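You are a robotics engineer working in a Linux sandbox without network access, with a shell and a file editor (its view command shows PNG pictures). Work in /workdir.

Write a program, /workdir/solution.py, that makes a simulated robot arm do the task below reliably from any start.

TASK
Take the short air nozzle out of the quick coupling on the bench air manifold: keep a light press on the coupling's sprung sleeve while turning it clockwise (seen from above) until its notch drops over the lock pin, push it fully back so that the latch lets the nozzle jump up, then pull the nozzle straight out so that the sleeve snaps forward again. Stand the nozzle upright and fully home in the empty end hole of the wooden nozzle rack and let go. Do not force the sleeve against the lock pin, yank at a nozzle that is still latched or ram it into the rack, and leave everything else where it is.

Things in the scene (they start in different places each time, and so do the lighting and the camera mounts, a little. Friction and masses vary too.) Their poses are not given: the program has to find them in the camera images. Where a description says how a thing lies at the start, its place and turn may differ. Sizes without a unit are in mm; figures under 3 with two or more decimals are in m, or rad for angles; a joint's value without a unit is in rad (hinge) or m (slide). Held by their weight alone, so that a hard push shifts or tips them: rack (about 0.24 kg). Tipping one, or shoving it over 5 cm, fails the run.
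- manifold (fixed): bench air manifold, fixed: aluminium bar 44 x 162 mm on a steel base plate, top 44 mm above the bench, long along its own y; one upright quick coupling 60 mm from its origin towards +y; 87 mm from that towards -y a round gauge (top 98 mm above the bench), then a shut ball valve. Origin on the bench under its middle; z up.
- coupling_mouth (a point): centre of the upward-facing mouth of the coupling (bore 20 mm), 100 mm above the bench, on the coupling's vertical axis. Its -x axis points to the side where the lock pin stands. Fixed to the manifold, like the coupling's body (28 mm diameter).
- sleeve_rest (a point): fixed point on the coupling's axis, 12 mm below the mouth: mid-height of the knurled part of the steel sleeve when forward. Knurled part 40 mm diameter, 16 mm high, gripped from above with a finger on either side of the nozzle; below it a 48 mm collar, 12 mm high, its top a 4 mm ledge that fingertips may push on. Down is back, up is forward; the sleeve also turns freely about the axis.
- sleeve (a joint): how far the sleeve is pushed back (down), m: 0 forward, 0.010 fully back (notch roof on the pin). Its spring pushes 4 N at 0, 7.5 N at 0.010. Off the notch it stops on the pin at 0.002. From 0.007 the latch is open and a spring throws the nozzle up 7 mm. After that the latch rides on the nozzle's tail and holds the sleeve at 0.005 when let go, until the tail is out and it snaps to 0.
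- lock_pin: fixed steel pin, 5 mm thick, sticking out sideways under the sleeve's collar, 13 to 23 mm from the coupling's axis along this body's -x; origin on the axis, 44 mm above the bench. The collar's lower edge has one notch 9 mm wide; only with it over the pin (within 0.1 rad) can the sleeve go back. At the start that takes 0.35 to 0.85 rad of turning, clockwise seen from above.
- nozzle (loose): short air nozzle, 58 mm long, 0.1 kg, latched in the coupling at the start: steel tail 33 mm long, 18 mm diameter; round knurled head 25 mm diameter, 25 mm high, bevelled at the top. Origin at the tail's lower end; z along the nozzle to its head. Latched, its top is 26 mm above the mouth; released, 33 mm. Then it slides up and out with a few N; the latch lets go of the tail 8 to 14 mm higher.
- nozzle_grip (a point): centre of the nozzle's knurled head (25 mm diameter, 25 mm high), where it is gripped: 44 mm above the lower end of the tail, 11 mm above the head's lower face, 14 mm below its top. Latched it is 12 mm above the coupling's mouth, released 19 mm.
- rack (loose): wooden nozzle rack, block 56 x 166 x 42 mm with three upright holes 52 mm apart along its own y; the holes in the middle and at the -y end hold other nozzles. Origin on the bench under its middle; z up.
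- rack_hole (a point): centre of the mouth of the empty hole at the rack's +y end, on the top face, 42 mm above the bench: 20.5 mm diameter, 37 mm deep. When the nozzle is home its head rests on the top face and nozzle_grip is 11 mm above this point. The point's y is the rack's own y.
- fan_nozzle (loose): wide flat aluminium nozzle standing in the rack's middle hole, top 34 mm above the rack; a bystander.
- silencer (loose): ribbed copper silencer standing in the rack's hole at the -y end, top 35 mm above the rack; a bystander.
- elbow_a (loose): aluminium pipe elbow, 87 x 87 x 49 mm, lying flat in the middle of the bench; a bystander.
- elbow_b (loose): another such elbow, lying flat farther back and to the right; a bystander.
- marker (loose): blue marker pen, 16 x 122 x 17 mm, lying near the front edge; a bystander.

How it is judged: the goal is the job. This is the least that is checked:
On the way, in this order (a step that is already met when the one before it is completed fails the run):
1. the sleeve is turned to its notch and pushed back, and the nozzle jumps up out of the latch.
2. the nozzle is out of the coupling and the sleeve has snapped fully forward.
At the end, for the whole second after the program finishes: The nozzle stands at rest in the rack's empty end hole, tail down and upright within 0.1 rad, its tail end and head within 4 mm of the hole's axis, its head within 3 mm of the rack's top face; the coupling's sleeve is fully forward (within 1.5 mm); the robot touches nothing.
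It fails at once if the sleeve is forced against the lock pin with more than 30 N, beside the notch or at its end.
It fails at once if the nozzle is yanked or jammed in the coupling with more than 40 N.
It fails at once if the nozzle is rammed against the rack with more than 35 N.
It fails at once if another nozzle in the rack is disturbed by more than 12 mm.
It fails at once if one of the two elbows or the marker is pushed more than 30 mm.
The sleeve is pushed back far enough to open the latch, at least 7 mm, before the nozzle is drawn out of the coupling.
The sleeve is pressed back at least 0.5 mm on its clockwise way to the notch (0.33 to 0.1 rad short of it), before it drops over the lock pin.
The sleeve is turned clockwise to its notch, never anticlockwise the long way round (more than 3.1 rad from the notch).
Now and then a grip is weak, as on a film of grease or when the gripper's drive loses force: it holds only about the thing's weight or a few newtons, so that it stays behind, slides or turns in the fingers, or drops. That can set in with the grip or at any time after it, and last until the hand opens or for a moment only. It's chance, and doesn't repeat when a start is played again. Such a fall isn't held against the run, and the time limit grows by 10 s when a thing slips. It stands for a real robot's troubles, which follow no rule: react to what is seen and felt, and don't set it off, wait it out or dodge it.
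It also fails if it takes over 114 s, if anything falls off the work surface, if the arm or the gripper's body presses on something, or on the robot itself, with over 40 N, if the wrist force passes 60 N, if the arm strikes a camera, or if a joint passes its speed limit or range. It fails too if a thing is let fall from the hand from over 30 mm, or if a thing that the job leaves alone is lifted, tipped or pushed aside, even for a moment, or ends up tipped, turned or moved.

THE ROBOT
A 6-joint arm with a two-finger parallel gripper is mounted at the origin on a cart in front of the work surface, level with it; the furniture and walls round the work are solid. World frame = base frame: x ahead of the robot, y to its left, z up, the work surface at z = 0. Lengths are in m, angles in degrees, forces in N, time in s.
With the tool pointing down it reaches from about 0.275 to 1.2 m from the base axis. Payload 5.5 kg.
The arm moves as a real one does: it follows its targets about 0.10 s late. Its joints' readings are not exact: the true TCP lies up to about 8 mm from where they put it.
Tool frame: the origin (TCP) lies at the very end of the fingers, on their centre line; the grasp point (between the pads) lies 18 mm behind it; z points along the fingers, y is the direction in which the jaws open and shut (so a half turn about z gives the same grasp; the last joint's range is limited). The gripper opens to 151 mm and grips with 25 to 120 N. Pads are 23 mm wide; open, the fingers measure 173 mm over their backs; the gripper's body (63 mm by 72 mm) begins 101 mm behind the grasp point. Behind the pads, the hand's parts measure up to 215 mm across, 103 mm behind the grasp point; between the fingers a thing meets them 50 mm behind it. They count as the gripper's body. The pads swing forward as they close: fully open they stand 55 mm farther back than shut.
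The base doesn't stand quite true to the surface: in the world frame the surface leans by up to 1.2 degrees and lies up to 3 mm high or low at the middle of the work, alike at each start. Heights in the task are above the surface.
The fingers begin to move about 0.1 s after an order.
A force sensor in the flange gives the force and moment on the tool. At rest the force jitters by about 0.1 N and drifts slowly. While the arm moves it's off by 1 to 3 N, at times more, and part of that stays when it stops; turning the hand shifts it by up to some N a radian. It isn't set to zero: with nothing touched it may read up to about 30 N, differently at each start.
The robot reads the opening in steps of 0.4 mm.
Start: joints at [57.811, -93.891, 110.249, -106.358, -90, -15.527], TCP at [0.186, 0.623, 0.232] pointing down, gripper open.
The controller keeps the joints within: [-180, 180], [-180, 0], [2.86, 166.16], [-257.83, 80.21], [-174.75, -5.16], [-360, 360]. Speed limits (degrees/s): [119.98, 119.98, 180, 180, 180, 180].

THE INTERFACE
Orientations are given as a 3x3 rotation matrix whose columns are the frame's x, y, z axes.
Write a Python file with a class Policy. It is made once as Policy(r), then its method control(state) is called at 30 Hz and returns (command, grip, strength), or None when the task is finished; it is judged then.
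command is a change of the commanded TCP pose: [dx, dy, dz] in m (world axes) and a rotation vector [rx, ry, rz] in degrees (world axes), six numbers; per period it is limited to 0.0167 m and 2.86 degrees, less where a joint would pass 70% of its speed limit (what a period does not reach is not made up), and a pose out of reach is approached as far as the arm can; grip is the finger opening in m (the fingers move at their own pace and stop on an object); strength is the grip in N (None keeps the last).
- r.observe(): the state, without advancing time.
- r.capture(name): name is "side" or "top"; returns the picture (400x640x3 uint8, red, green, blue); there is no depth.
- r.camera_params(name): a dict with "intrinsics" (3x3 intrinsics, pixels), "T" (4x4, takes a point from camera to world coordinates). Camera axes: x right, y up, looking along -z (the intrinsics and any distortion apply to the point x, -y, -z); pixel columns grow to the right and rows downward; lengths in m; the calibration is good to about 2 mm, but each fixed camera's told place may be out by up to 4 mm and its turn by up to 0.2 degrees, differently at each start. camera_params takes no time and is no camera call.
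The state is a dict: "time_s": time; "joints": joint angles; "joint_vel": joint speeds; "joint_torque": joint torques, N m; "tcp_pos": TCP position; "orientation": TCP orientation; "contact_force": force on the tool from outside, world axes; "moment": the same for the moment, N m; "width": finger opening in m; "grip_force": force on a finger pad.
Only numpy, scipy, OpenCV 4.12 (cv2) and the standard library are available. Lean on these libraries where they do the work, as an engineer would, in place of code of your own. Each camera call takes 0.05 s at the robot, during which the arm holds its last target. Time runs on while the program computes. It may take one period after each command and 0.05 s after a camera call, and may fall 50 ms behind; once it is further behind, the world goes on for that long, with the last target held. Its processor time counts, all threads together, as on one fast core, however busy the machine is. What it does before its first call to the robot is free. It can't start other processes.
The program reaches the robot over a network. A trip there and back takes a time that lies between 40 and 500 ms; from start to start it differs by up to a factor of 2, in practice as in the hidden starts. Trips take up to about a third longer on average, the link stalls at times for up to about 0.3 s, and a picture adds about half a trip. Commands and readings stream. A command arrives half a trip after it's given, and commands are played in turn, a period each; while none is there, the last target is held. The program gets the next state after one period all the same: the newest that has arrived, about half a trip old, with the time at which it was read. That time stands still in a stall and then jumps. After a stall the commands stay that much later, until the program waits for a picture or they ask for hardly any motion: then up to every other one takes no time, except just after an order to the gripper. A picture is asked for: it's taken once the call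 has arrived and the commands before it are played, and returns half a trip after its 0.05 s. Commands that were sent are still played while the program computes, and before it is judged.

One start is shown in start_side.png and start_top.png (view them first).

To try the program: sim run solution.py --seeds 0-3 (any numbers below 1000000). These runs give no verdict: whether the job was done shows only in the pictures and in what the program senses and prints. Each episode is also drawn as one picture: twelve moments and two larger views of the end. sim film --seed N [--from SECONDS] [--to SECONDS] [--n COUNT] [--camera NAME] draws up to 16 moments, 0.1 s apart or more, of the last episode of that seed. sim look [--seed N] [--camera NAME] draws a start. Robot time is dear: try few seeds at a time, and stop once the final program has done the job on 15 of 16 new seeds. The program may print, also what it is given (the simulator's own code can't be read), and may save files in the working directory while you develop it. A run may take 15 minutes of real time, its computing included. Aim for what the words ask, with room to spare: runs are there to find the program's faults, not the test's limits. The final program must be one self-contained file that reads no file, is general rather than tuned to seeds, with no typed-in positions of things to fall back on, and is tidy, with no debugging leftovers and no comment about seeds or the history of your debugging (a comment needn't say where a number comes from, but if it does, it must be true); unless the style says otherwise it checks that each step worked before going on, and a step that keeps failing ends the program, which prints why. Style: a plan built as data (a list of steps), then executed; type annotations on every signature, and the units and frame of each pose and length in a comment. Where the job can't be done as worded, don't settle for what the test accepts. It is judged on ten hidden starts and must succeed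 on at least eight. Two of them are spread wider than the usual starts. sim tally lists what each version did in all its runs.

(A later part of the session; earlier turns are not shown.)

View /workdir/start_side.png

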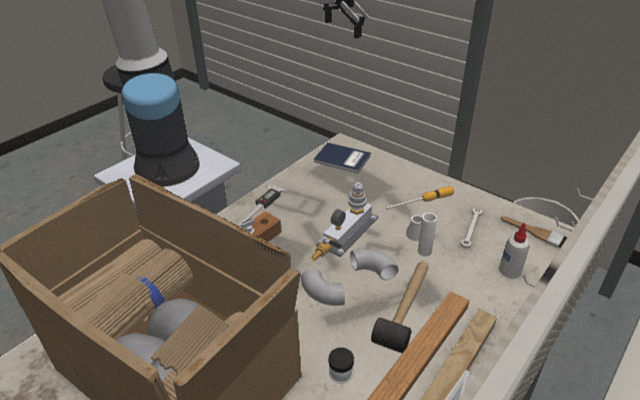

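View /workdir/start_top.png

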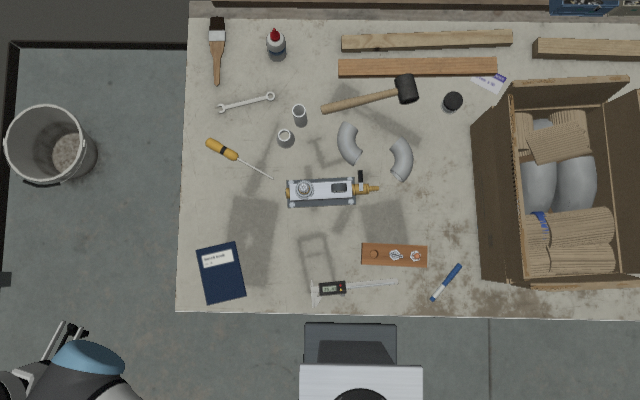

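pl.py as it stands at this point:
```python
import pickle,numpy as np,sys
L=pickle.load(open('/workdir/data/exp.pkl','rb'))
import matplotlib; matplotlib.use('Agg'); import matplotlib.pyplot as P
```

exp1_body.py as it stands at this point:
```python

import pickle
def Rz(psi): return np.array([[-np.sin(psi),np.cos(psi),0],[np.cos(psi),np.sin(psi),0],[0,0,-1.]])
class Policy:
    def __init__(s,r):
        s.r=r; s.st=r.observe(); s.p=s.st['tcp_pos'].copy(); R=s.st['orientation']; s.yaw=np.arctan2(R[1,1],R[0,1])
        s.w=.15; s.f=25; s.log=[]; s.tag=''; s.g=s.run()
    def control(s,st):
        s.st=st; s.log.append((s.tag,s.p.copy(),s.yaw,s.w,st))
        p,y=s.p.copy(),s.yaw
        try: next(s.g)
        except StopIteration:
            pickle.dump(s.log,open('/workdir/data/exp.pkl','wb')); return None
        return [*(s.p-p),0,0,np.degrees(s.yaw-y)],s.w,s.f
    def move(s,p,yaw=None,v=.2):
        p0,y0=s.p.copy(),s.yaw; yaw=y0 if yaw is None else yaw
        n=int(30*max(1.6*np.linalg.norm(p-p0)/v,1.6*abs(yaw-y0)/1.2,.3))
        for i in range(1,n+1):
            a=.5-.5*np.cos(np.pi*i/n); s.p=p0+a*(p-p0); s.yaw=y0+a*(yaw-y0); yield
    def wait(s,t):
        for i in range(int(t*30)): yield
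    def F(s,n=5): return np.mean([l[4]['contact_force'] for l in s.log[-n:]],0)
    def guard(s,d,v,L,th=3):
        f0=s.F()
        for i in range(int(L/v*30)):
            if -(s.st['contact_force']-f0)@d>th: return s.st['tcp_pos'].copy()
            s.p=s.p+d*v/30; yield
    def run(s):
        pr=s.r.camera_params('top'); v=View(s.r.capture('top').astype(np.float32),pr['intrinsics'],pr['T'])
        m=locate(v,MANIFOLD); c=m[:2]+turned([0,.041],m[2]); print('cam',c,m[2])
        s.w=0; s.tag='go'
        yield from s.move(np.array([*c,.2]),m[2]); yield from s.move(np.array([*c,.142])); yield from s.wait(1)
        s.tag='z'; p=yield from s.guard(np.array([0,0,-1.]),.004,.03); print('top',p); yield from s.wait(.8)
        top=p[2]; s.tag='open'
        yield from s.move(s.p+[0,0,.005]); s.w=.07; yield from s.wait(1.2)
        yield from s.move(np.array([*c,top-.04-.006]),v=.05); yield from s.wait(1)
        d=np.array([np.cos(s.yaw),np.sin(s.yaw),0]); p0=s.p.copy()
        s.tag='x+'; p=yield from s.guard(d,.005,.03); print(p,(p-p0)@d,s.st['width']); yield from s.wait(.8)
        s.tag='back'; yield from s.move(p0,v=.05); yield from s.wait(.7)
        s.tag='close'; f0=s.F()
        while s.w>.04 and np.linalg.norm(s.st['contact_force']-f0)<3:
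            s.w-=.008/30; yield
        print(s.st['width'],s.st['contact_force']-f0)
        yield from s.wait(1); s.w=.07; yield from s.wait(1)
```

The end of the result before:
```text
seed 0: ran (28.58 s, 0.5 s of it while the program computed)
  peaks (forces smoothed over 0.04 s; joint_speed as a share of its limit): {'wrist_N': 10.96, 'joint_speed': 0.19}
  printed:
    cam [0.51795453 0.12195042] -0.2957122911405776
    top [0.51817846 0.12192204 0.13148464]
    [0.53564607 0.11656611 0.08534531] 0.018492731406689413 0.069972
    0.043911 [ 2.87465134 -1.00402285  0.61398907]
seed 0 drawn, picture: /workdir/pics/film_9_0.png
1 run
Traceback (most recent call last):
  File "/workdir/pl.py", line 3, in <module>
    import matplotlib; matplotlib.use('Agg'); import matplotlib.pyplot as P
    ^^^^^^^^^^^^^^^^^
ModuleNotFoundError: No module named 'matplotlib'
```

```bash
cd /workdir; cat > pl.py <<'E'
import pickle,numpy as np,sys
L=pickle.load(open('/workdir/data/exp.pkl','rb'))
np.set_printoptions(precision=2,suppress=True,linewidth=200)
f0=L[0][4]['contact_force'];m0=L[0][4]['moment']
for i,(tag,p,y,w,s) in enumerate(L):
  near=any(L[min(i+k,len(L)-1)][0]!=tag for k in (42,)) and tag in('z','x+') or i>len(L)-75
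  if i%(2 if near else 10)==0: print(tag,'%.2f'%s['time_s'],p*1e3,(s['tcp_pos']-p)*1e3,'w %.1f %.1f %.1f'%(w*1e3,s['width']*1e3,s['grip_force']),s['contact_force']-f0,(s['moment']-m0)*1e3)
E
python3 pl.py
```

View /workdir/pics/film_9_0.png

```text
 0.00 [186.38 622.72 232.01] [0. 0. 0.] w 150.0 150.7 0.0 [0. 0. 0.] [0. 0. 0.]
go 1.12 [190.31 616.79 231.63] [-3.85  5.86  0.38] w 0.0 150.7 0.0 [-0.23  0.37 -0.08] [18.59 16.39  1.47]
go 1.45 [201.91 599.26 230.51] [-11.69  17.66   1.12] w 0.0 103.2 0.0 [-0.39  0.3  -0.09] [51.79 23.79  0.44]
go 1.78 [220.64 570.98 228.7 ] [-18.98  28.69   1.83] w 0.0 45.7 0.0 [-1.66  0.98 -0.42] [56.3  35.23 -5.23]
go 2.12 [245.6  533.28 226.29] [-25.36  38.36   2.46] w 0.0 0.0 0.0 [-1.14  0.48  0.24] [39.   38.2  -1.16]
go 2.44 [275.61 487.95 223.39] [-31.22  47.25   3.04] w 0.0 0.0 0.0 [-0.42  1.36 -0.93] [44.62 14.11  3.04]
go 2.77 [309.26 437.14 220.15] [-35.05  53.08   3.42] w 0.0 0.0 0.0 [ 0.02  1.1  -1.41] [39.02 29.06  6.13]
go 3.12 [344.93 383.26 216.7 ] [-36.36  55.09   3.55] w 0.0 0.0 0.0 [ 0.06  0.49 -0.66] [21.98  6.71  2.73]
go 3.45 [380.95 328.86 213.23] [-36.74  55.7    3.59] w 0.0 -0.0 0.0 [-0.83  0.55  0.95] [ 7.26 14.24 -3.74]
go 3.78 [415.61 276.52 209.88] [-35.39  53.66   3.45] w 0.0 0.0 0.0 [-0.22 -0.11  0.59] [  2.79 -10.15 -10.23]
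go 4.12 [447.26 228.72 206.82] [-32.37  49.07   3.15] w 0.0 0.0 0.0 [ 0.43 -0.76 -0.01] [-25.36 -24.67  -6.2 ]
go 4.46 [474.4  187.73 204.2 ] [-27.07  41.03   2.63] w 0.0 -0.0 0.0 [ 0.56  0.66 -0.34] [-33.14 -29.38  -1.76]
go 4.78 [495.74 155.5  202.14] [-21.94  33.23   2.12] w 0.0 0.0 0.0 [-0.9  -0.15 -0.48] [-28.11  -7.13   4.88]
go 5.12 [510.28 133.54 200.74] [-15.01  22.73   1.45] w 0.0 0.0 0.0 [-1.05  0.13 -0.48] [-50.24  -5.28   0.56]
go 5.45 [517.32 122.9  200.06] [-7.37 11.15  0.71] w 0.0 0.0 0.0 [-0.5   0.07  0.23] [-53.07 -21.89  -1.22]
go 5.78 [517.95 121.95 174.5 ] [-0.79  1.2  25.57] w 0.0 0.0 0.0 [-0.12 -0.02  0.03] [-45.2  -29.18  -7.03]
go 6.12 [517.95 121.95 142.  ] [ 0.52 -0.04 33.84] w 0.0 0.0 0.0 [-0.37  0.29  0.69] [-18.97  -6.06   6.02]
go 6.45 [517.95 121.95 142.  ] [-0.23  0.02 -0.07] w 0.0 0.0 0.0 [-0.16  0.22  0.18] [-22.96 -17.49  -4.15]
go 6.78 [517.95 121.95 142.  ] [-0.  0. -0.] w 0.0 0.0 0.0 [-0.35  0.4   0.47] [-7.66 11.39 -6.44]
z 7.12 [517.95 121.95 141.6 ] [0.  0.  0.4] w 0.0 0.0 0.0 [-0.31 -0.08  0.28] [-19.17   1.11  -1.78]
z 7.46 [517.95 121.95 140.27] [0.01 0.   1.34] w 0.0 0.0 0.0 [-0.27  0.18  0.31] [-32.79  -4.57  -6.07]
z 7.79 [517.95 121.95 138.93] [0.   0.   1.34] w 0.0 0.0 0.0 [ 0.41  0.77 -0.2 ] [ -7.49 -16.33 -18.09]
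z 8.11 [517.95 121.95 137.6 ] [0.  0.  1.4] w 0.0 0.0 0.0 [0.49 0.44 0.16] [ -7.91 -29.17 -14.08]
z 8.46 [517.95 121.95 136.27] [-0.    0.    1.33] w 0.0 -0.0 0.0 [-0.15  0.26  0.58] [-3.37  1.51 -7.14]
z 8.78 [517.95 121.95 134.93] [-0.    0.    1.36] w 0.0 0.0 0.0 [0.21 0.29 0.2 ] [-15.63  -9.42  -2.92]
z 9.12 [517.95 121.95 133.6 ] [-0.    0.    1.33] w 0.0 0.0 0.0 [-0.5   0.04  0.57] [-17.85   8.4   -1.95]
z 9.45 [517.95 121.95 132.27] [-0.    0.    1.37] w 0.0 0.0 0.0 [-0.3   0.08  0.21] [-18.24  -3.36   6.99]
z 9.45 [517.95 121.95 132.  ] [-0.    0.    1.63] w 0.0 0.0 0.0 [-0.3   0.08  0.21] [-18.24  -3.36   6.99]
z 9.58 [517.95 121.95 131.73] [-0.    0.    1.37] w 0.0 -0.0 0.0 [-0.26 -0.13  0.19] [-16.93   8.55  -4.46]
z 9.65 [517.95 121.95 131.47] [-0.01  0.    1.37] w 0.0 -0.0 0.0 [-0.28 -0.56  0.35] [-34.25  20.27  17.19]
z 9.72 [517.95 121.95 131.2 ] [-0.01  0.    1.46] w 0.0 0.0 0.0 [-0.45 -0.43  0.13] [-47.93   3.41   6.2 ]
z 9.79 [517.95 121.95 130.93] [0.01 0.   1.5 ] w 0.0 0.0 0.0 [-0.43 -0.2   0.2 ] [-48.7   -6.6    0.17]
z 9.85 [517.95 121.95 130.67] [0.   0.   1.53] w 0.0 0.0 0.0 [ 0.09 -0.22  0.74] [-33.82  -1.49  -1.4 ]
z 9.92 [517.95 121.95 130.4 ] [-0.    0.    1.54] w 0.0 0.0 0.0 [-0.22 -0.26  0.65] [-26.8    2.91  10.11]
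z 9.98 [517.95 121.95 130.13] [ 0.05 -0.01  1.58] w 0.0 0.0 0.8 [-0.34 -0.42  2.08] [-53.47  -3.69  11.71]
z 10.04 [517.95 121.95 129.87] [ 0.16 -0.02  1.72] w 0.0 0.0 1.4 [-0.67 -0.36  3.26] [-76.35   7.48  -0.2 ]
z 10.12 [517.95 121.95 129.73] [ 0.28 -0.03  1.67] w 0.0 0.0 1.9 [ 0.14 -0.3   4.38] [-83.67 -12.5   -0.41]
z 10.18 [517.95 121.95 129.73] [ 0.35 -0.05  1.52] w 0.0 0.0 2.1 [ 0.13 -0.22  4.82] [-105.08  -64.41   -2.81]
z 10.25 [517.95 121.95 129.73] [ 0.39 -0.05  1.26] w 0.0 0.0 2.2 [-0.43 -0.26  5.08] [-107.32  -35.68   -0.96]
z 10.32 [517.95 121.95 129.73] [ 0.41 -0.06  0.97] w 0.0 0.0 2.2 [-0.08 -0.18  5.14] [-116.34  -42.67    1.61]
z 10.38 [517.95 121.95 129.73] [ 0.41 -0.05  0.75] w 0.0 0.0 2.3 [-0.32 -0.29  4.96] [-124.74  -32.51   14.74]
z 10.45 [517.95 121.95 129.73] [ 0.41 -0.06  0.53] w 0.0 0.0 2.4 [-0.13  0.07  4.98] [-116.13  -33.53   -9.81]
z 10.52 [517.95 121.95 129.73] [ 0.44 -0.06  0.47] w 0.0 0.0 2.5 [-0.12  0.13  5.34] [-108.18  -18.02    1.96]
z 10.58 [517.95 121.95 129.73] [ 0.45 -0.06  0.47] w 0.0 0.0 2.5 [-0.08 -0.04  5.36] [-116.84  -14.64   -2.12]
z 10.66 [517.95 121.95 129.73] [ 0.46 -0.06  0.47] w 0.0 0.0 2.5 [ 0.17 -0.17  5.47] [-110.04   -8.97   -4.82]
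z 10.72 [517.95 121.95 129.73] [ 0.46 -0.06  0.47] w 0.0 0.0 2.5 [-0.37 -0.25  5.28] [-114.13   -5.2    -1.21]
z 10.78 [517.95 121.95 129.73] [ 0.46 -0.06  0.47] w 0.0 0.0 2.5 [-0.18 -0.23  5.49] [-106.48   -9.49   -6.54]
z 10.84 [517.95 121.95 129.73] [ 0.46 -0.06  0.47] w 0.0 0.0 2.5 [0.01 0.05 5.44] [-111.71  -21.74   -4.44]
open 11.12 [517.95 121.95 134.15] [ 0.46 -0.06 -3.95] w 0.0 0.0 2.5 [-0.35 -0.08  5.42] [-118.17   -9.5     8.08]
open 11.45 [517.95 121.95 134.73] [ 0.03 -0.   -1.01] w 70.0 0.0 0.0 [-0.29  0.07 -0.55] [-22.46  -5.29   0.77]
open 11.78 [517.95 121.95 134.73] [-0.    0.    0.01] w 70.0 37.1 0.0 [ 0.27  0.34 -0.33] [-17.71  -9.44  -1.48]
open 12.12 [517.95 121.95 134.73] [-0.  0.  0.] w 70.0 70.0 0.0 [ 0.17  0.41 -0.54] [ -4.58 -17.74 -11.61]
open 12.44 [517.95 121.95 134.51] [-0.    0.    0.22] w 70.0 70.0 0.0 [-0.17  0.67 -0.37] [-24.83  -5.7    0.04]
open 12.78 [517.95 121.95 127.23] [ 0.03 -0.    7.3 ] w 70.0 70.0 0.0 [-0.02  0.55 -0.04] [ -5.24 -20.09 -18.47]
open 13.12 [517.95 121.95 112.57] [ 0.05  0.   15.15] w 70.0 70.0 0.0 [-0.44  0.5   0.5 ] [-23.6   -4.81  -2.78]
open 13.44 [517.95 121.95  96.86] [ 0.03 -0.   16.9 ] w 70.0 70.0 0.0 [-1.04  1.09  0.36] [-0.34 19.17 -1.16]
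open 13.79 [517.95 121.95  86.85] [-0.02  0.   10.38] w 70.0 70.0 0.0 [-0.61 -0.27  0.51] [-5.63  2.63 -8.64]
open 14.12 [517.95 121.95  85.48] [-0.06  0.01  1.72] w 70.0 70.0 0.0 [-0.07 -0.02  0.32] [-15.72  -5.56  -1.16]
open 14.44 [517.95 121.95  85.48] [-0.01  0.   -0.  ] w 70.0 70.0 0.0 [-0.3   0.17  0.32] [-14.66   7.87   0.96]
open 14.78 [517.95 121.95  85.48] [-0.  0.  0.] w 70.0 70.0 0.0 [-0.51  0.12  0.3 ] [-35.42   9.47  -1.58]
x+ 15.12 [518.75 121.71  85.48] [-0.8   0.25 -0.  ] w 70.0 70.0 0.0 [-0.53  0.13  0.39] [-25.15   7.16 -13.94]
x+ 15.44 [520.35 121.22  85.48] [-1.71  0.53  0.  ] w 70.0 70.0 0.0 [-0.64 -0.05  0.08] [-22.97   6.97   4.41]
x+ 15.78 [521.94 120.74  85.48] [-1.67  0.51  0.  ] w 70.0 70.0 0.0 [ 0.27  0.46 -0.25] [ -8.84 -10.06  -7.82]
x+ 16.12 [523.53 120.25  85.48] [-1.67  0.51  0.  ] w 70.0 70.0 0.0 [-0.42  0.62 -0.16] [-8.24  1.29 -9.51]
x+ 16.40 [525.13 119.76  85.48] [-1.92  0.59  0.  ] w 70.0 70.0 0.0 [-1.17  0.09 -0.05] [-15.61  16.39  -7.73]
x+ 16.78 [526.72 119.28  85.48] [-1.79  0.55 -0.  ] w 70.0 70.0 0.0 [-0.66  0.39 -0.44] [-2.62  1.76  6.48]
x+ 17.12 [528.32 118.79  85.48] [-1.79  0.55  0.  ] w 70.0 70.0 0.0 [-0.28  0.32  0.32] [-14.36  -3.51   1.51]
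x+ 17.46 [529.91 118.31  85.48] [-1.75  0.53  0.  ] w 70.0 70.0 0.0 [-0.71 -0.26 -0.42] [-45.5   21.69  -0.28]
x+ 17.77 [531.51 117.82  85.48] [-1.83  0.56  0.  ] w 70.0 70.0 0.0 [-0.85  0.41 -0.59] [-10.85  15.06   3.89]
x+ 18.12 [533.1  117.34  85.48] [-1.81  0.55 -0.01] w 70.0 70.0 0.4 [-0.95  0.23  0.02] [-152.93  336.98   19.04]
x+ 18.46 [534.69 116.85  85.48] [-1.82  0.57 -0.04] w 70.0 70.0 0.0 [-0.5  -0.26  0.02] [-62.31   7.59   2.63]
x+ 18.52 [535.01 116.75  85.48] [-1.85  0.59 -0.04] w 70.0 70.0 0.0 [-1.79  1.97 -0.46] [404.88 228.43   2.75]
x+ 18.58 [535.33 116.66  85.48] [-1.85  0.59 -0.04] w 70.0 70.0 0.0 [ 0.41 -0.78  0.3 ] [-202.56 -178.38    1.78]
x+ 18.65 [535.65 116.56  85.48] [-1.85  0.58 -0.04] w 70.0 70.0 0.6 [-1.56  1.07 -0.45] [316.31 409.86 -32.49]
x+ 18.72 [535.97 116.46  85.48] [-1.85  0.57 -0.04] w 70.0 70.0 0.0 [-0.47 -0.01 -0.2 ] [-82.83 -38.81   6.53]
x+ 18.78 [536.29 116.36  85.48] [-1.85  0.57 -0.04] w 70.0 70.0 0.5 [-0.58  0.61 -0.33] [ 58.45 143.44 -15.07]
x+ 18.86 [536.61 116.27  85.48] [-1.81  0.55 -0.04] w 70.0 70.0 0.5 [-1.4   0.8  -0.24] [124.25 359.95  -6.82]
x+ 18.92 [536.93 116.17  85.48] [-1.85  0.56 -0.04] w 70.0 70.0 0.1 [-0.98  0.21 -0.57] [  1.46 184.44  -6.12]
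x+ 18.98 [537.25 116.07  85.48] [-1.93  0.58 -0.07] w 70.0 70.0 1.0 [-2.07  0.3   0.75] [176.7  802.48  13.2 ]
x+ 19.05 [537.56 115.98  85.48] [-2.04  0.63 -0.11] w 70.0 70.0 1.9 [-3.35  0.6   2.39] [ 349.77 1467.84    0.59]
x+ 19.12 [537.72 115.93  85.48] [-2.01  0.62 -0.17] w 70.0 70.0 2.5 [-4.76  1.38  2.96] [ 499.25 1952.26  -13.96]
x+ 19.18 [537.72 115.93  85.48] [-1.84  0.56 -0.25] w 70.0 70.0 3.1 [-6.37  1.54  3.19] [ 624.1  2395.82  -24.67]
x+ 19.25 [537.72 115.93  85.48] [-1.67  0.51 -0.33] w 70.0 70.0 3.6 [-7.27  2.36  3.32] [ 764.36 2834.03  -39.08]
x+ 19.32 [537.72 115.93  85.48] [-1.49  0.45 -0.42] w 70.0 70.0 4.2 [-8.5   2.52  3.18] [ 892.47 3273.95  -27.01]
x+ 19.38 [537.72 115.93  85.48] [-1.34  0.41 -0.49] w 70.0 70.0 4.7 [-9.84  2.72  3.18] [1010.61 3660.36  -29.64]
x+ 19.46 [537.72 115.93  85.48] [-1.21  0.36 -0.6 ] w 70.0 70.0 5.2 [-10.37   3.12   3.54] [1122.77 3955.02  -31.73]
x+ 19.51 [537.72 115.93  85.48] [-1.2   0.35 -0.63] w 70.0 70.0 5.2 [-10.2    2.93   3.32] [1125.9  3977.44  -44.19]
x+ 19.58 [537.72 115.93  85.48] [-1.2   0.35 -0.65] w 70.0 70.0 5.2 [-10.06   3.24   3.29] [1144.41 3970.76  -31.21]
x+ 19.65 [537.72 115.93  85.48] [-1.2   0.36 -0.66] w 70.0 70.0 5.2 [-10.19   3.15   3.42] [1130.25 3974.13  -41.19]
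x+ 19.72 [537.72 115.93  85.48] [-1.19  0.35 -0.65] w 70.0 70.0 5.2 [-10.26   3.25   3.71] [1132.8  3975.52  -51.5 ]
x+ 19.78 [537.72 115.93  85.48] [-1.19  0.35 -0.65] w 70.0 70.0 5.2 [-9.8   3.4   3.55] [1123.67 3978.47  -38.47]
x+ 19.85 [537.72 115.93  85.48] [-1.19  0.35 -0.65] w 70.0 70.0 5.2 [-10.24   3.22   3.35] [1127.51 3981.64  -27.81]
back 20.12 [531.81 117.73  85.48] [ 4.72 -1.45 -0.66] w 70.0 70.0 5.2 [-10.36   3.26   3.49] [1128.08 3978.76  -43.05]
back 20.46 [518.49 121.79  85.48] [13.14 -4.   -0.  ] w 70.0 70.0 0.0 [ 0.25  0.18 -0.45] [-34.19 -61.2   -4.61]
back 20.78 [517.95 121.95  85.48] [ 0.93 -0.27 -0.01] w 70.0 70.0 0.0 [-0.87  0.17  0.07] [ 8.53 68.43 -0.75]
back 21.12 [517.95 121.95  85.48] [-0.  0.  0.] w 70.0 70.0 0.0 [-0.29  0.32 -0.32] [-26.22 -14.95   5.22]
close 21.45 [517.95 121.95  85.48] [-0.  0.  0.] w 68.1 70.0 0.0 [ 0.12 -0.01  0.05] [-28.82  -2.57  -0.62]
close 21.78 [517.95 121.95  85.48] [-0.  0.  0.] w 65.5 68.2 0.0 [0.07 0.01 0.08] [-11.74 -20.58   4.33]
close 22.12 [517.95 121.95  85.48] [-0.  0.  0.] w 62.8 65.7 0.0 [0.02 0.01 0.02] [-27.23   2.91  -8.77]
close 22.45 [517.95 121.95  85.48] [0. 0. 0.] w 60.1 62.8 0.0 [-0.1   0.16  0.06] [-15.62  -2.86  -7.79]
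close 22.77 [517.95 121.95  85.48] [ 0.  0. -0.] w 57.5 60.3 0.0 [-0.07  0.05 -0.26] [-29.2  -17.59  -0.63]
close 23.12 [517.95 121.95  85.48] [-0.  0. -0.] w 54.8 57.5 0.0 [-0.25  0.11  0.27] [-18.81  -5.76  -8.43]
close 23.45 [517.95 121.95  85.48] [-0. -0. -0.] w 52.1 55.0 0.0 [-0.18  0.16 -0.04] [-12.65 -10.16  -7.89]
close 23.78 [517.95 121.95  85.48] [-0.  0. -0.] w 49.5 52.1 0.0 [0.06 0.16 0.17] [-19.43 -23.5   -2.04]
close 24.12 [517.95 121.95  85.48] [-0.  0. -0.] w 46.8 49.6 0.0 [-0.14  0.35  0.14] [-33.76   2.21  -1.87]
close 24.45 [517.95 121.95  85.48] [-0. -0. -0.] w 44.1 46.8 0.0 [ 0.09  0.05 -0.23] [-23.43   7.6   -8.62]
close 24.51 [517.95 121.95  85.48] [-0.  0.  0.] w 43.6 46.4 0.0 [-0.06 -0.14  0.09] [-19.48 -18.46   1.31]
close 24.57 [517.95 121.95  85.48] [-0.  0.  0.] w 43.1 46.1 0.0 [-0.03  0.08 -0.21] [-17.46 -17.53 -14.83]
close 24.65 [517.95 121.95  85.48] [ 0.06 -0.01  0.04] w 42.5 45.3 0.5 [0.46 0.03 0.5 ] [ -81.08 -400.67   10.81]
close 24.73 [517.95 121.95  85.48] [ 0.2  -0.04  0.13] w 42.0 44.6 0.9 [ 0.71 -0.09  0.44] [-184.49 -676.73   14.77]
close 24.78 [517.95 121.95  85.48] [ 0.32 -0.07  0.2 ] w 41.5 44.3 1.3 [ 1.59 -0.32  0.51] [-303.34 -974.58   11.98]
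close 24.85 [517.95 121.95  85.48] [ 0.45 -0.1   0.29] w 40.9 43.9 1.7 [ 2.75 -0.86  0.51] [ -416.51 -1299.84     7.1 ]
close 24.92 [517.95 121.95  85.48] [ 0.58 -0.14  0.38] w 40.9 43.2 2.1 [ 3.45 -1.01  0.67] [ -512.29 -1590.65    21.09]
close 24.98 [517.95 121.95  85.48] [ 0.71 -0.17  0.46] w 40.9 42.8 2.6 [ 4.44 -1.42  0.84] [ -631.29 -1920.63    14.45]
close 25.06 [517.95 121.95  85.48] [ 0.86 -0.21  0.56] w 40.9 42.1 2.9 [ 5.46 -1.85  0.83] [ -749.35 -2235.4     19.27]
close 25.12 [517.95 121.95  85.48] [ 0.97 -0.24  0.63] w 40.9 41.8 3.4 [ 6.02 -2.28  0.85] [ -840.94 -2560.67     8.06]
close 25.18 [517.95 121.95  85.48] [ 1.1  -0.28  0.72] w 40.9 41.1 3.8 [ 6.83 -2.29  0.69] [ -959.16 -2878.19    33.96]
close 25.26 [517.95 121.95  85.48] [ 1.15 -0.29  0.75] w 40.9 41.1 3.8 [ 6.7  -1.93  0.12] [ -945.42 -2826.28    26.97]
close 25.32 [517.95 121.95  85.48] [ 1.15 -0.29  0.75] w 40.9 41.1 3.7 [ 6.85 -2.05  0.22] [ -921.27 -2815.7     18.92]
close 25.39 [517.95 121.95  85.48] [ 1.15 -0.29  0.75] w 40.9 41.1 3.7 [ 6.73 -2.09  0.23] [ -918.09 -2812.09    11.61]
close 25.45 [517.95 121.95  85.48] [ 1.15 -0.3   0.75] w 40.9 41.1 3.7 [ 6.79 -2.07  0.36] [ -920.52 -2820.48    20.32]
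close 25.52 [517.95 121.95  85.48] [ 1.15 -0.3   0.75] w 40.9 41.1 3.7 [ 6.77 -1.8   0.11] [ -926.13 -2813.87    16.85]
close 25.58 [517.95 121.95  85.48] [ 1.15 -0.3   0.75] w 40.9 41.1 3.7 [ 6.96 -1.93  0.02] [ -934.64 -2819.59    17.35]
close 25.66 [517.95 121.95  85.48] [ 1.15 -0.3   0.75] w 40.9 41.1 3.7 [ 6.78 -1.91  0.14] [ -918.98 -2817.29    22.99]
close 25.72 [517.95 121.95  85.48] [ 1.15 -0.3   0.75] w 40.9 41.1 3.7 [ 6.49 -1.72  0.12] [ -918.22 -2811.58    18.13]
close 25.78 [517.95 121.95  85.48] [ 1.15 -0.29  0.75] w 40.9 41.1 3.7 [ 6.95 -1.82  0.38] [ -920.13 -2801.26    24.49]
close 25.84 [517.95 121.95  85.48] [ 1.15 -0.29  0.75] w 40.9 41.1 3.7 [ 6.55 -1.97  0.47] [ -935.73 -2806.92    15.1 ]
close 25.93 [517.95 121.95  85.48] [ 1.15 -0.3   0.75] w 70.0 41.1 3.7 [ 6.78 -2.21  0.58] [ -919.5  -2806.24    19.21]
close 25.99 [517.95 121.95  85.48] [ 1.15 -0.3   0.75] w 70.0 41.1 3.7 [ 6.74 -2.17  0.15] [ -926.99 -2820.4     26.34]
close 26.05 [517.95 121.95  85.48] [ 1.15 -0.3   0.75] w 70.0 41.1 3.7 [ 6.79 -1.99  0.46] [ -932.61 -2819.12    24.  ]
close 26.12 [517.95 121.95  85.48] [ 1.15 -0.29  0.75] w 70.0 41.1 3.7 [ 6.59 -2.07  0.36] [ -929.22 -2801.72    20.03]
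close 26.18 [517.95 121.95  85.48] [ 1.15 -0.29  0.75] w 70.0 41.1 3.7 [ 6.85 -1.94  0.34] [ -931.82 -2820.5     26.18]
close 26.25 [517.95 121.95  85.48] [ 0.55 -0.14  0.39] w 70.0 47.5 0.0 [-0.47  0.2  -0.15] [ 4.5  75.99 -9.29]
close 26.32 [517.95 121.95  85.48] [ 0.04 -0.02  0.04] w 70.0 59.3 0.0 [-0.58  0.11 -0.42] [-23.7   15.75   1.72]
close 26.38 [517.95 121.95  85.48] [ 0.   -0.01  0.  ] w 70.0 68.5 0.0 [-0.64  0.01 -0.55] [-19.41  -1.65  14.17]
close 26.46 [517.95 121.95  85.48] [ 0. -0.  0.] w 70.0 70.0 0.0 [-0.4   0.25 -0.31] [-26.73 -12.29  -5.91]
close 26.52 [517.95 121.95  85.48] [-0. -0.  0.] w 70.0 70.0 0.0 [-0.46  0.24 -0.49] [-24.9   -5.11   1.48]
close 26.58 [517.95 121.95  85.48] [-0.01  0.   -0.  ] w 70.0 70.0 0.0 [-0.59  0.2  -0.57] [-31.29 -17.19   5.53]
close 26.65 [517.95 121.95  85.48] [-0. -0.  0.] w 70.0 70.0 0.0 [-0.18 -0.06 -0.53] [-23.18 -27.27   4.55]
close 26.72 [517.95 121.95  85.48] [-0.  0. -0.] w 70.0 70.0 0.0 [-0.13  0.1  -0.55] [-31.36 -11.88   8.96]
close 26.77 [517.95 121.95  85.48] [0. 0. 0.] w 70.0 70.0 0.0 [-0.33  0.26 -0.67] [-11.39   3.77  -0.63]
close 26.85 [517.95 121.95  85.48] [-0.01  0.   -0.  ] w 70.0 70.0 0.0 [-0.57  0.21 -0.44] [-33.29  -3.24  -3.8 ]
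```

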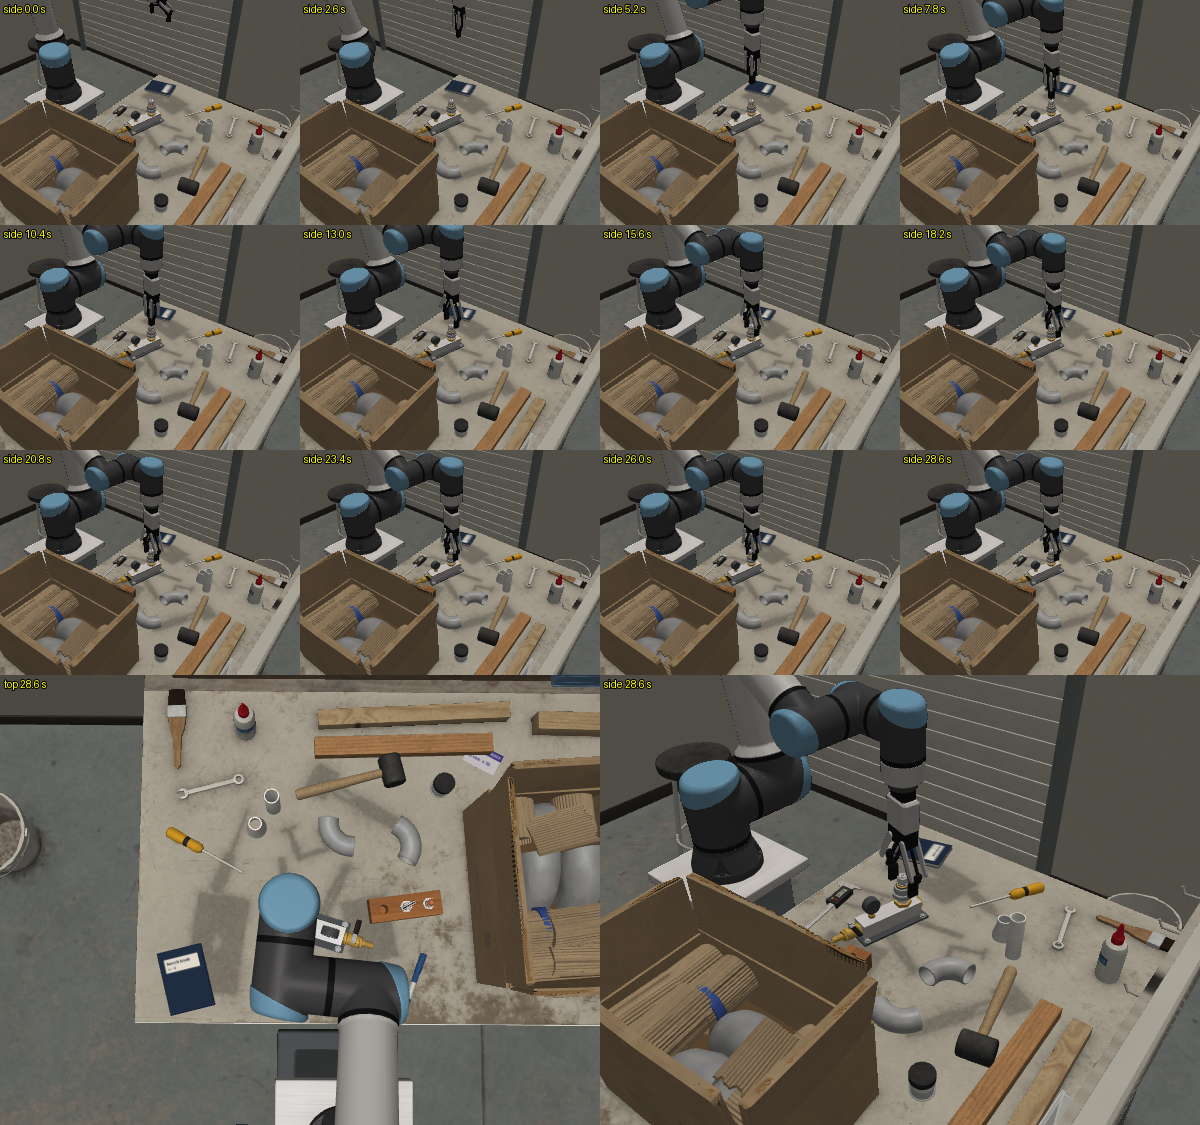

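```bash
cd /workdir; python3 - <<'E'
s=open('exp1_body.py').read()
s=s[:s.index('    def run(s)')]+'''    def run(s):
        s.w=0; z=None
        for xy,ws in(((.48,.28),(0,.025,.04,.07,.1)),((.63,.12),(0,)),((.42,-.08),(0,))):
            s.tag='go'; s.w=0
            yield from s.move(np.array([*s.p[:2],.16]),v=.3);yield from s.move(np.array([*xy,.16]),0.,v=.4)
            yield from s.move(np.array([*xy,.018]),v=.3)
            for w in ws:
                s.w=w; yield from s.wait(.9); s.tag='z'
                while s.st['grip_force']<.2 and s.p[2]>-.03:
                    s.p=s.p-[0,0,.004/30]; yield
                z=s.st['tcp_pos'][2]; f0=s.F(12)
                yield from s.wait(.7); print(xy,w,'z %.4f'%z,'cmd %.4f'%s.p[2],s.st['tcp_pos'].round(4),(s.F()-f0).round(1),s.st['grip_force'],s.st['width'])
                s.tag='up'; yield from s.move(np.array([*xy,z+.002]))
'''
open('exp2.py','w').write(open('vis.py').read()+s)
E
sim run exp2.py --seeds 0
```

```text
seed 0: ran (41.8 s)
  peaks (forces smoothed over 0.04 s; joint_speed as a share of its limit): {'wrist_N': 59.41, 'joint_speed': 0.36}
  printed:
    (0.48, 0.28) 0 z 0.0032 cmd 0.0019 [0.4805 0.28   0.0028] [-16.2  -5.3  35.9] 18.041482747175905 0.0
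    (0.48, 0.28) 0.025 z 0.0024 cmd 0.0010 [0.4807 0.28   0.0019] [-13.8  -4.7  30.8] 15.719544367983644 0.024990000000000002
    (0.48, 0.28) 0.04 z 0.0009 cmd -0.0004 [0.4806 0.28   0.0005] [-14.9  -4.6  31.8] 15.960498533095233 0.039984
    (0.48, 0.28) 0.07 z -0.0045 cmd -0.0060 [ 0.4805  0.28   -0.0049] [-20.4  -6.3  40.4] 20.22061176103307 0.069972
    (0.48, 0.28) 0.1 z -0.0138 cmd -0.0151 [ 0.4804  0.28   -0.0143] [-20.   -5.7  35.3] 17.681656357599422 0.09996000000000001
    (0.63, 0.12) 0 z 0.0059 cmd 0.0036 [0.6306 0.12   0.0053] [-26.5   0.3  53. ] 26.691938940348336 0.0
    (0.42, -0.08) 0 z 0.0046 cmd 0.0032 [ 0.4205 -0.0802  0.0042] [-20.2  14.5  48.6] 24.441857946585515 0.0
seed 0 drawn, picture: /workdir/pics/film_10_0.png
1 run
```

```bash
cd /workdir; cat > body.py <<'E'


# ---------------------------------------------------------------- arm

RATE = 30.0             # Hz, control periods
FINGER_LINK = 0.080     # m, radius of the arc on which the pads swing
FLANGE_LEVER = 0.40     # m, from the force sensor to the pads
SIDE_STIFFNESS = 3200.0  # N/m, of the arm at the pads, sideways
DOWN = np.array([0.0, 0.0, -1.0])  # world frame
Motion = Generator[None, None, Any]  # yields once per control period


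def pointing_down(yaw: float) -> Rotation:
    """Tool orientation (world frame), fingers down, jaws opening along the heading yaw (rad)."""
    c, s = np.cos(yaw), np.sin(yaw)
    return Rotation.from_matrix([[-s, c, 0.0], [c, s, 0.0], [0.0, 0.0, -1.0]])


def setback(width: float) -> float:
    """How far (m) the fingertips stand behind the TCP at an opening (m)."""
    return FINGER_LINK - float(np.sqrt(FINGER_LINK ** 2 - (width / 2) ** 2))


class Arm:
    """The commanded pose, the readings, and basic motions. Poses: TCP in the world frame, m."""

    def __init__(self, robot: Any) -> None:
        self.robot = robot
        self.readings: deque[dict] = deque([robot.observe()], maxlen=60)
        self.position = np.array(self.state["tcp_pos"], float)
        self.rotation = Rotation.from_matrix(self.state["orientation"])
        self.width, self.strength = float(self.state["width"]), 25.0  # m, N
        self.bias = np.zeros((2, 3))  # force (N) and moment (N m) with nothing touched, tool frame
        self.fresh = True             # whether this period brought a new reading

    @property
    def state(self) -> dict:
        return self.readings[-1]

    @property
    def now(self) -> float:
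        return self.state["time_s"]

    @property
    def height(self) -> float:
        """Measured world z of the TCP, m."""
        return float(self.state["tcp_pos"][2])

    @property
    def yaw(self) -> float:
        """Measured heading of the jaws, rad."""
        return float(np.arctan2(self.state["orientation"][1][1], self.state["orientation"][0][1]))

    def update(self, state: dict) -> None:
        self.fresh = state["time_s"] > self.now
        if self.fresh:
            self.readings.append(state)

    def look(self, camera: str) -> View:
        params = self.robot.camera_params(camera)
        return View(self.robot.capture(camera).astype(np.float32),
                    np.array(params["intrinsics"]), np.array(params["T"]))

    def raw_wrench(self, count: int) -> Array:
        """Mean force and moment of the last readings, tool frame."""
        return np.mean([np.array([s["contact_force"], s["moment"]]) @ s["orientation"]
                        for s in list(self.readings)[-count:]], 0)

    def wrench(self, count: int = 2) -> Array:
        """Force (N) and moment (N m) on the tool since the last tare, world axes."""
        return (self.raw_wrench(count) - self.bias) @ np.transpose(self.state["orientation"])

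    def press(self, count: int = 2) -> float:
        """Force (N) with which the hand presses down."""
        return float(self.wrench(count)[0, 2])

    def side_force(self, count: int = 2) -> Array:
        """Horizontal force (N, world axes) on the pads, from the moment, which is the finer gauge."""
        moment = self.wrench(count)[1]
        return np.array([-moment[1], moment[0], 0.0]) / FLANGE_LEVER

    def wait(self, seconds: float) -> Motion:
        until = self.now + seconds
        while self.now < until:
            yield

    def settle(self) -> Motion:
        """Wait until the readings show that the last command has been carried out."""
        start = self.now
        yield from self.wait(0.35)
        while self.now < start + 2.0:
            recent = list(self.readings)[-4:]
            still = (np.ptp([s["tcp_pos"] for s in recent], axis=0).max() < 0.00015
                     and np.ptp([s["orientation"] for s in recent], axis=0).max() < 0.002
                     and np.ptp([s["width"] for s in recent]) < 0.0006)
            arrived = np.linalg.norm(self.state["tcp_pos"] - self.position) < 0.0002
            if still and (arrived or self.now > start + 0.7):
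                return
            yield

    def tare(self) -> Motion:
        yield from self.settle()
        yield from self.wait(0.15)
        self.bias = self.raw_wrench(7)

    def move(self, position: Array, rotation: Optional[Rotation] = None, speed: float = 0.3,
             stop: Optional[Callable[[], bool]] = None) -> Motion:
        """Go smoothly along a line at up to `speed` (m/s); returns whether `stop` cut it short."""
        start, start_rotation = self.position, self.rotation
        path = np.asarray(position) - start
        turn = np.zeros(3) if rotation is None else (rotation * start_rotation.inv()).as_rotvec()
        distance, angle = np.linalg.norm(path), np.linalg.norm(turn)
        seconds = max(np.pi / 2 * max(distance / speed, angle / 1.4), np.sqrt(5.0 * distance), 0.15)
        for phase in np.linspace(0.0, np.pi, int(np.ceil(seconds * RATE)) + 1)[1:]:
            if stop is not None and stop():
                return True
            share = (1 - np.cos(phase)) / 2
            self.position = start + share * path
            self.rotation = Rotation.from_rotvec(share * turn) * start_rotation
            yield
        return False

    def move_z(self, height: float, speed: float = 0.15, stop: Optional[Callable[[], bool]] = None) -> Motion:
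        return (yield from self.move(np.array([*self.position[:2], height]), speed=speed, stop=stop))

    def fingers(self, width: float) -> Motion:
        """Order an opening (m) and wait until the fingers are there or have stopped on something."""
        self.width, until = width, self.now + 2.0
        yield from self.wait(0.3)
        while self.now < until and abs(self.state["width"] - width) > 0.001:
            if width < self.state["width"] and self.state["grip_force"] > 0.8 * self.strength:
                return
            yield

    def give_way(self) -> None:
        """Shift the target for one period so as to relieve the sideways force."""
        if self.fresh:
            self.position = self.position + np.clip(1.0 * self.side_force() / SIDE_STIFFNESS, -0.003, 0.003) / RATE

    def creep(self, height: float, lead: float, stop: Callable[[], bool], yielding: bool = False) -> Motion:
        """Feel the way up or down to a world z (m); returns whether `stop` cut it short.

        The target runs at most `lead` (m) ahead of the readings, which bounds the
        force on a hard stop however late the readings come.
        """
        sign = np.sign(height - self.position[2])
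        sag = self.height - self.position[2]
        until = self.now + 3.0 + abs(height - self.position[2]) / lead
        while sign * (height - self.height + sag) > lead / 4 and self.now < until:
            if stop():
                return True
            room = lead - sign * (self.position[2] + sag - self.height)
            step = min(lead / 0.36 / RATE, max(room, 0.0), sign * (height - self.position[2]))
            self.position = self.position - sign * step * DOWN
            if yielding:
                self.give_way()
            yield
        return stop()


# ---------------------------------------------------------------- job

COUPLING_ALONG_BAR = 0.041
HOLE_ALONG_RACK = 0.052
NOZZLE_TOP = 0.126
LEDGE = 0.080
SLEEVE_DIAMETER = 0.040
HEAD_DIAMETER = 0.025
TAIL = 0.033
HEAD_FOOT_RELEASED = 0.108
TIP_CLEARANCE = 0.004


class Job:
    def __init__(self, arm: Arm) -> None:
        self.arm = arm

    def survey(self) -> Motion:
        self.top_view = self.arm.look("top")
        self.side_view = self.arm.look("side")
        self.manifold, self.rack = locate(self.top_view, MANIFOLD), locate(self.top_view, RACK)
        self.seen_axis = self.manifold[:2] + turned([0.0, COUPLING_ALONG_BAR], self.manifold[2])
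        self.seen_hole = self.rack[:2] + turned([0.0, HOLE_ALONG_RACK], self.rack[2])
        self.axis = self.seen_axis.copy()
        yield

    def touch_nozzle(self) -> Motion:
        arm = self.arm
        arm.width = 0.0
        yield from arm.move(np.array([*self.axis, 0.19]), pointing_down(self.manifold[2] - 1.1), speed=0.45)
        yield from arm.move_z(NOZZLE_TOP + 0.015)
        yield from arm.tare()
        if not (yield from arm.creep(NOZZLE_TOP - 0.016, 0.0014, lambda: arm.state["grip_force"] > 0.3 or arm.press() > 4)):
            raise StepFailed("no nozzle was felt")
        self.bench = arm.height - NOZZLE_TOP
        yield from arm.move_z(arm.height + 0.004)
        print('bench', self.bench)

    def centre_along(self, yaw: float, opening: float) -> Motion:
        arm = self.arm
        jaw = np.array([np.cos(yaw), np.sin(yaw), 0.0])
        yield from arm.fingers(opening)
        level = self.bench + LEDGE + 0.005 - setback(SLEEVE_DIAMETER)
        if (yield from arm.move(np.array([*self.axis, level]), pointing_down(yaw), speed=0.06, stop=lambda: arm.state["grip_force"] > 2)):
            raise StepFailed("a finger landed on the coupling")
        yield from arm.tare()
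        while arm.state["grip_force"] < 0.6:
            if arm.state["width"] < SLEEVE_DIAMETER - 0.004:
                raise StepFailed("no sleeve")
            arm.width = max(arm.width - 0.022 / RATE, arm.state["width"] - 0.009)
            yield
        gap = (arm.state["width"] - SLEEVE_DIAMETER) / 2
        shift = max(gap, 0.0) * np.sign(arm.side_force(1) @ jaw)
        print('gap', gap, arm.side_force(1))
        yield from arm.move(arm.position + shift * jaw)
        yield from arm.fingers(SLEEVE_DIAMETER - 0.005)
        for _ in range(3):
            yield from arm.settle()
            error = arm.side_force(4) @ jaw / SIDE_STIFFNESS
            print(' err', error, arm.state['width'], arm.state['grip_force'], arm.wrench(4), arm.side_force(4))
            yield from arm.move(arm.position + error * jaw)
            if abs(error) < 0.0004:
                break
        self.axis = arm.position[:2].copy()

    def centre(self) -> Motion:
        yield from self.centre_along(self.manifold[2] - 1.1, 0.078)
        yield from self.centre_along(self.manifold[2] - 1.1 + np.pi / 2, 0.072)
        print('offset', self.axis - self.seen_axis)

    def grip_sleeve(self) -> Motion:
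        arm = self.arm
        yield from arm.fingers(SLEEVE_DIAMETER + 0.003)
        yield from arm.tare()
        ledge = self.bench + LEDGE - setback(arm.state["width"])
        if not (yield from arm.creep(ledge - 0.005, 0.001, lambda: arm.state["grip_force"] > 0.6)):
            raise StepFailed("no ledge")
        print('ledge', arm.height - ledge)
        self.bench += arm.height - ledge
        self.forward = self.bench + LEDGE - setback(SLEEVE_DIAMETER)
        yield from arm.move_z(self.forward - 0.0005)
        yield from arm.fingers(SLEEVE_DIAMETER - 0.005)

    def turn_sleeve(self) -> Motion:
        arm = self.arm
        yield from arm.creep(self.forward - 0.005, 0.0004, lambda: arm.press() > 8.0, yielding=True)
        print('pin', arm.height - self.forward, arm.press())
        start, t0 = arm.yaw, arm.now
        presses = deque(maxlen=20)
        while start - arm.yaw < 1.1:
            if arm.fresh:
                presses.append(arm.press())
                arm.position = arm.position + DOWN * np.clip(0.00004 * (10.0 - arm.press()), -0.001, 0.001) / RATE
                arm.give_way()
                if arm.now > t0 + 1.0:
                    arm.rotation = Rotation.from_rotvec(DOWN * 0.17 / RATE) * arm.rotation
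                    if arm.press() < np.median(presses) - 2.8 or abs(arm.wrench()[1, 2]) > 0.25:
                        print('notch', start - arm.yaw, arm.wrench())
                        yield from arm.move(arm.position, pointing_down(arm.yaw - 0.07))
                        return
            yield
        raise StepFailed("no notch")

    def push_sleeve(self) -> Motion:
        arm = self.arm
        yield from arm.creep(self.forward - 0.004, 0.0005, lambda: arm.press() > 13.0, yielding=True)
        if arm.press() > 13: raise StepFailed("blocked")
        yield from arm.creep(self.forward - 0.009, 0.001, lambda: arm.press() > 13.0, yielding=True)
        yield from arm.creep(self.forward - 0.013, 0.0004, lambda: arm.press() > 12.0, yielding=True)
        print('pushed', arm.height - self.forward, arm.press(), arm.position[:2]-self.axis)
        yield from arm.move_z(self.forward - 0.006, speed=0.02)
        yield from arm.fingers(0.05)

    def grip_nozzle(self) -> Motion:
        arm = self.arm
        self.grip_level = self.bench + HEAD_FOOT_RELEASED + TIP_CLEARANCE - setback(HEAD_DIAMETER)
        yield from arm.move(np.array([*self.axis, self.grip_level]), pointing_down(self.rack[2]))
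        arm.width = HEAD_DIAMETER + 0.008
        yield from arm.tare()
        arm.strength = 40.0
        yield from arm.fingers(0.0)
        yield from arm.settle()
        print('grip', arm.state['width'], arm.state['grip_force'], arm.wrench(), arm.side_force())

    def pull(self) -> Motion:
        arm = self.arm
        if (yield from arm.creep(self.grip_level + 0.003, 0.0007, lambda: arm.press() < -12, yielding=True)):
            raise StepFailed("latched")
        if (yield from arm.creep(self.grip_level + 0.030, 0.004, lambda: arm.press() < -12, yielding=True)):
            raise StepFailed("stuck")
        yield from arm.move_z(self.grip_level + 0.06)

    def carry(self) -> Motion:
        arm = self.arm
        self.hole = self.seen_hole + self.axis - self.seen_axis
        yield from arm.move(np.array([*self.hole, arm.position[2]]))
        self.rim = self.bench + RACK.height + TAIL + TIP_CLEARANCE - setback(HEAD_DIAMETER)
        yield from arm.move_z(self.rim + 0.035)
        yield from arm.settle()
        self.hover = arm.look("side")

    def insert(self) -> Motion:
        arm = self.arm
        yield from arm.move_z(self.rim + 0.007)
        yield from arm.tare()
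        hit = yield from arm.creep(self.rim - TAIL - 0.008, 0.0006, lambda: arm.press() > 4, yielding=True)
        print('insert', hit, arm.height - self.rim, arm.position[:2] - self.hole, self.hole, self.axis, self.bench)
        if arm.height > self.rim - 0.02:
            yield from arm.wait(1)
            raise StepFailed("rim")
        yield from arm.move_z(arm.height)
        yield from arm.fingers(0.045)
        yield from arm.move_z(0.2)
        yield from arm.settle()


class Policy:
    def __init__(self, robot: Any) -> None:
        self.arm = Arm(robot)
        self.job = Job(self.arm)
        self.tag = ''
        self.run = self.execute()

    def execute(self) -> Motion:
        j = self.job
        for step in (j.survey, j.touch_nozzle, j.centre, j.grip_sleeve, j.turn_sleeve, j.push_sleeve, j.grip_nozzle, j.pull, j.carry, j.insert):
            self.tag = step.__name__
            print('%.1f' % self.arm.now, self.tag)
            try:
                yield from step()
            except StepFailed as e:
                print('failed', e)
                return

    def control(self, state: dict) -> Optional[tuple[Array, float, float]]:
        arm = self.arm
        arm.update(state)
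        position, rotation = arm.position, arm.rotation
        try:
            next(self.run)
        except StopIteration:
            return None
        turn = (arm.rotation * rotation.inv()).as_rotvec(degrees=True)
        return np.concatenate([arm.position - position, turn]), arm.width, arm.strength
E
cat > dev.py <<'E'

import pickle
np.set_printoptions(precision=4,suppress=True,linewidth=200)
_P=Policy
class Policy(_P):
    def __init__(s,r):
        s.log=[];s.views=[];_P.__init__(s,r)
        lk=s.arm.look
        def look(c):
            v=lk(c); s.views.append((c,s.tag,v.image.astype(np.uint8),v.intrinsics,v.pose,s.arm.state)); return v
        s.arm.look=look
    def control(s,st):
        o=_P.control(s,st); a=s.arm
        s.log.append((s.tag,a.position.copy(),a.yaw,a.width,st,a.wrench(1),a.side_force(1)))
        if o is None:
            k='%d'%(abs(s.log[0][4]['moment'][0])*1e6); print('log',k)
            pickle.dump((s.log,s.views,{k:v for k,v in vars(s.job).items() if isinstance(v,(float,np.ndarray))}),open(f'/workdir/data/l_{k}.pkl','wb'))
        return o
E
cat > pl.py <<'E'
import pickle,numpy as np,sys
L,V,J=pickle.load(open(f'/workdir/data/l_{sys.argv[1]}.pkl','rb'))
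t0,t1,n=float(sys.argv[2]),float(sys.argv[3]),int(sys.argv[4])
np.set_printoptions(precision=2,suppress=True,linewidth=200,floatmode='fixed')
o=np.array([*J['axis'],J.get('bench',0)])
for i,(tag,p,y,w,s,W,sf) in enumerate(L):
  if t0<=s['time_s']<=t1 and i%n==0: print(tag[:6],'%.2f'%s['time_s'],(p-o)*1e3,(s['tcp_pos']-o)*1e3,'y%.3f w %.1f %.1f g%.1f'%(y,w*1e3,s['width']*1e3,s['grip_force']),'Fz %.1f Mz %.0f'%(W[0,2],W[1,2]*1e3),sf[:2])
E
cat vis.py body.py dev.py > t.py; sim run t.py --seeds 0
```

```text
seed 0: ran (82.85 s, 1.08 s of it while the program computed)
  peaks (forces smoothed over 0.04 s; joint_speed as a share of its limit): {'wrist_N': 15.87, 'joint_speed': 0.44}
  printed:
    0.0 survey
    1.8 touch_nozzle
    bench 0.0057731173354182985
    8.1 centre
    gap 0.003383500000000001 [ 2.1537 -1.8751  0.    ]
     err 0.0004236128390187178 0.037842 25.014441087841988 [[ 0.3592 -1.4167  2.3396]
     [-0.5111 -0.2233 -0.0124]] [ 0.5584 -1.2778  0.    ]
     err -0.0004185146727989379 0.037842 25.035731261596084 [[ 0.149   0.8509  2.4564]
     [ 0.5636 -0.1109 -0.0161]] [0.2772 1.4091 0.    ]
     err 0.00029293947057677864 0.037842 25.066834073513746 [[ 0.688  -1.3641  1.8299]
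     [-0.332  -0.2759 -0.0171]] [ 0.6897 -0.83    0.    ]
    gap 0.0007059999999999983 [2.1482 1.5072 0.    ]
     err -0.000296384990543444 0.038199000000000004 25.41639276780188 [[-0.544   0.1397  4.3851]
     [ 0.1262  0.4076 -0.0005]] [-1.019   0.3154  0.    ]
    offset [ 0.001  -0.0036]
    22.0 grip_sleeve
    ledge -0.0007529938214491244
    26.2 turn_sleeve
    pin -0.0013497440075763145 8.11291895444987
    notch 0.31173794463792215 [[ 2.8566  0.8866  5.8823]
     [ 0.373  -0.5865  0.0403]]
    31.4 push_sleeve
    pushed -0.008135851827423532 12.277243967195783 [-0.0001  0.0007]
    36.4 grip_nozzle
    grip 0.022134 40.66623318940401 [[ 2.3452  0.0343 -1.1537]
     [ 0.089  -0.915   0.0041]] [2.2875 0.2224 0.    ]
    38.8 pull
    49.4 carry
    51.8 insert
    insert True -0.031439800793603784 [-0.0001 -0.0001] [ 0.5471 -0.0914] [0.519  0.1184] 0.005020123513969174
    log 110233
seed 0 drawn, picture: /workdir/pics/film_11_0.png
1 run
```

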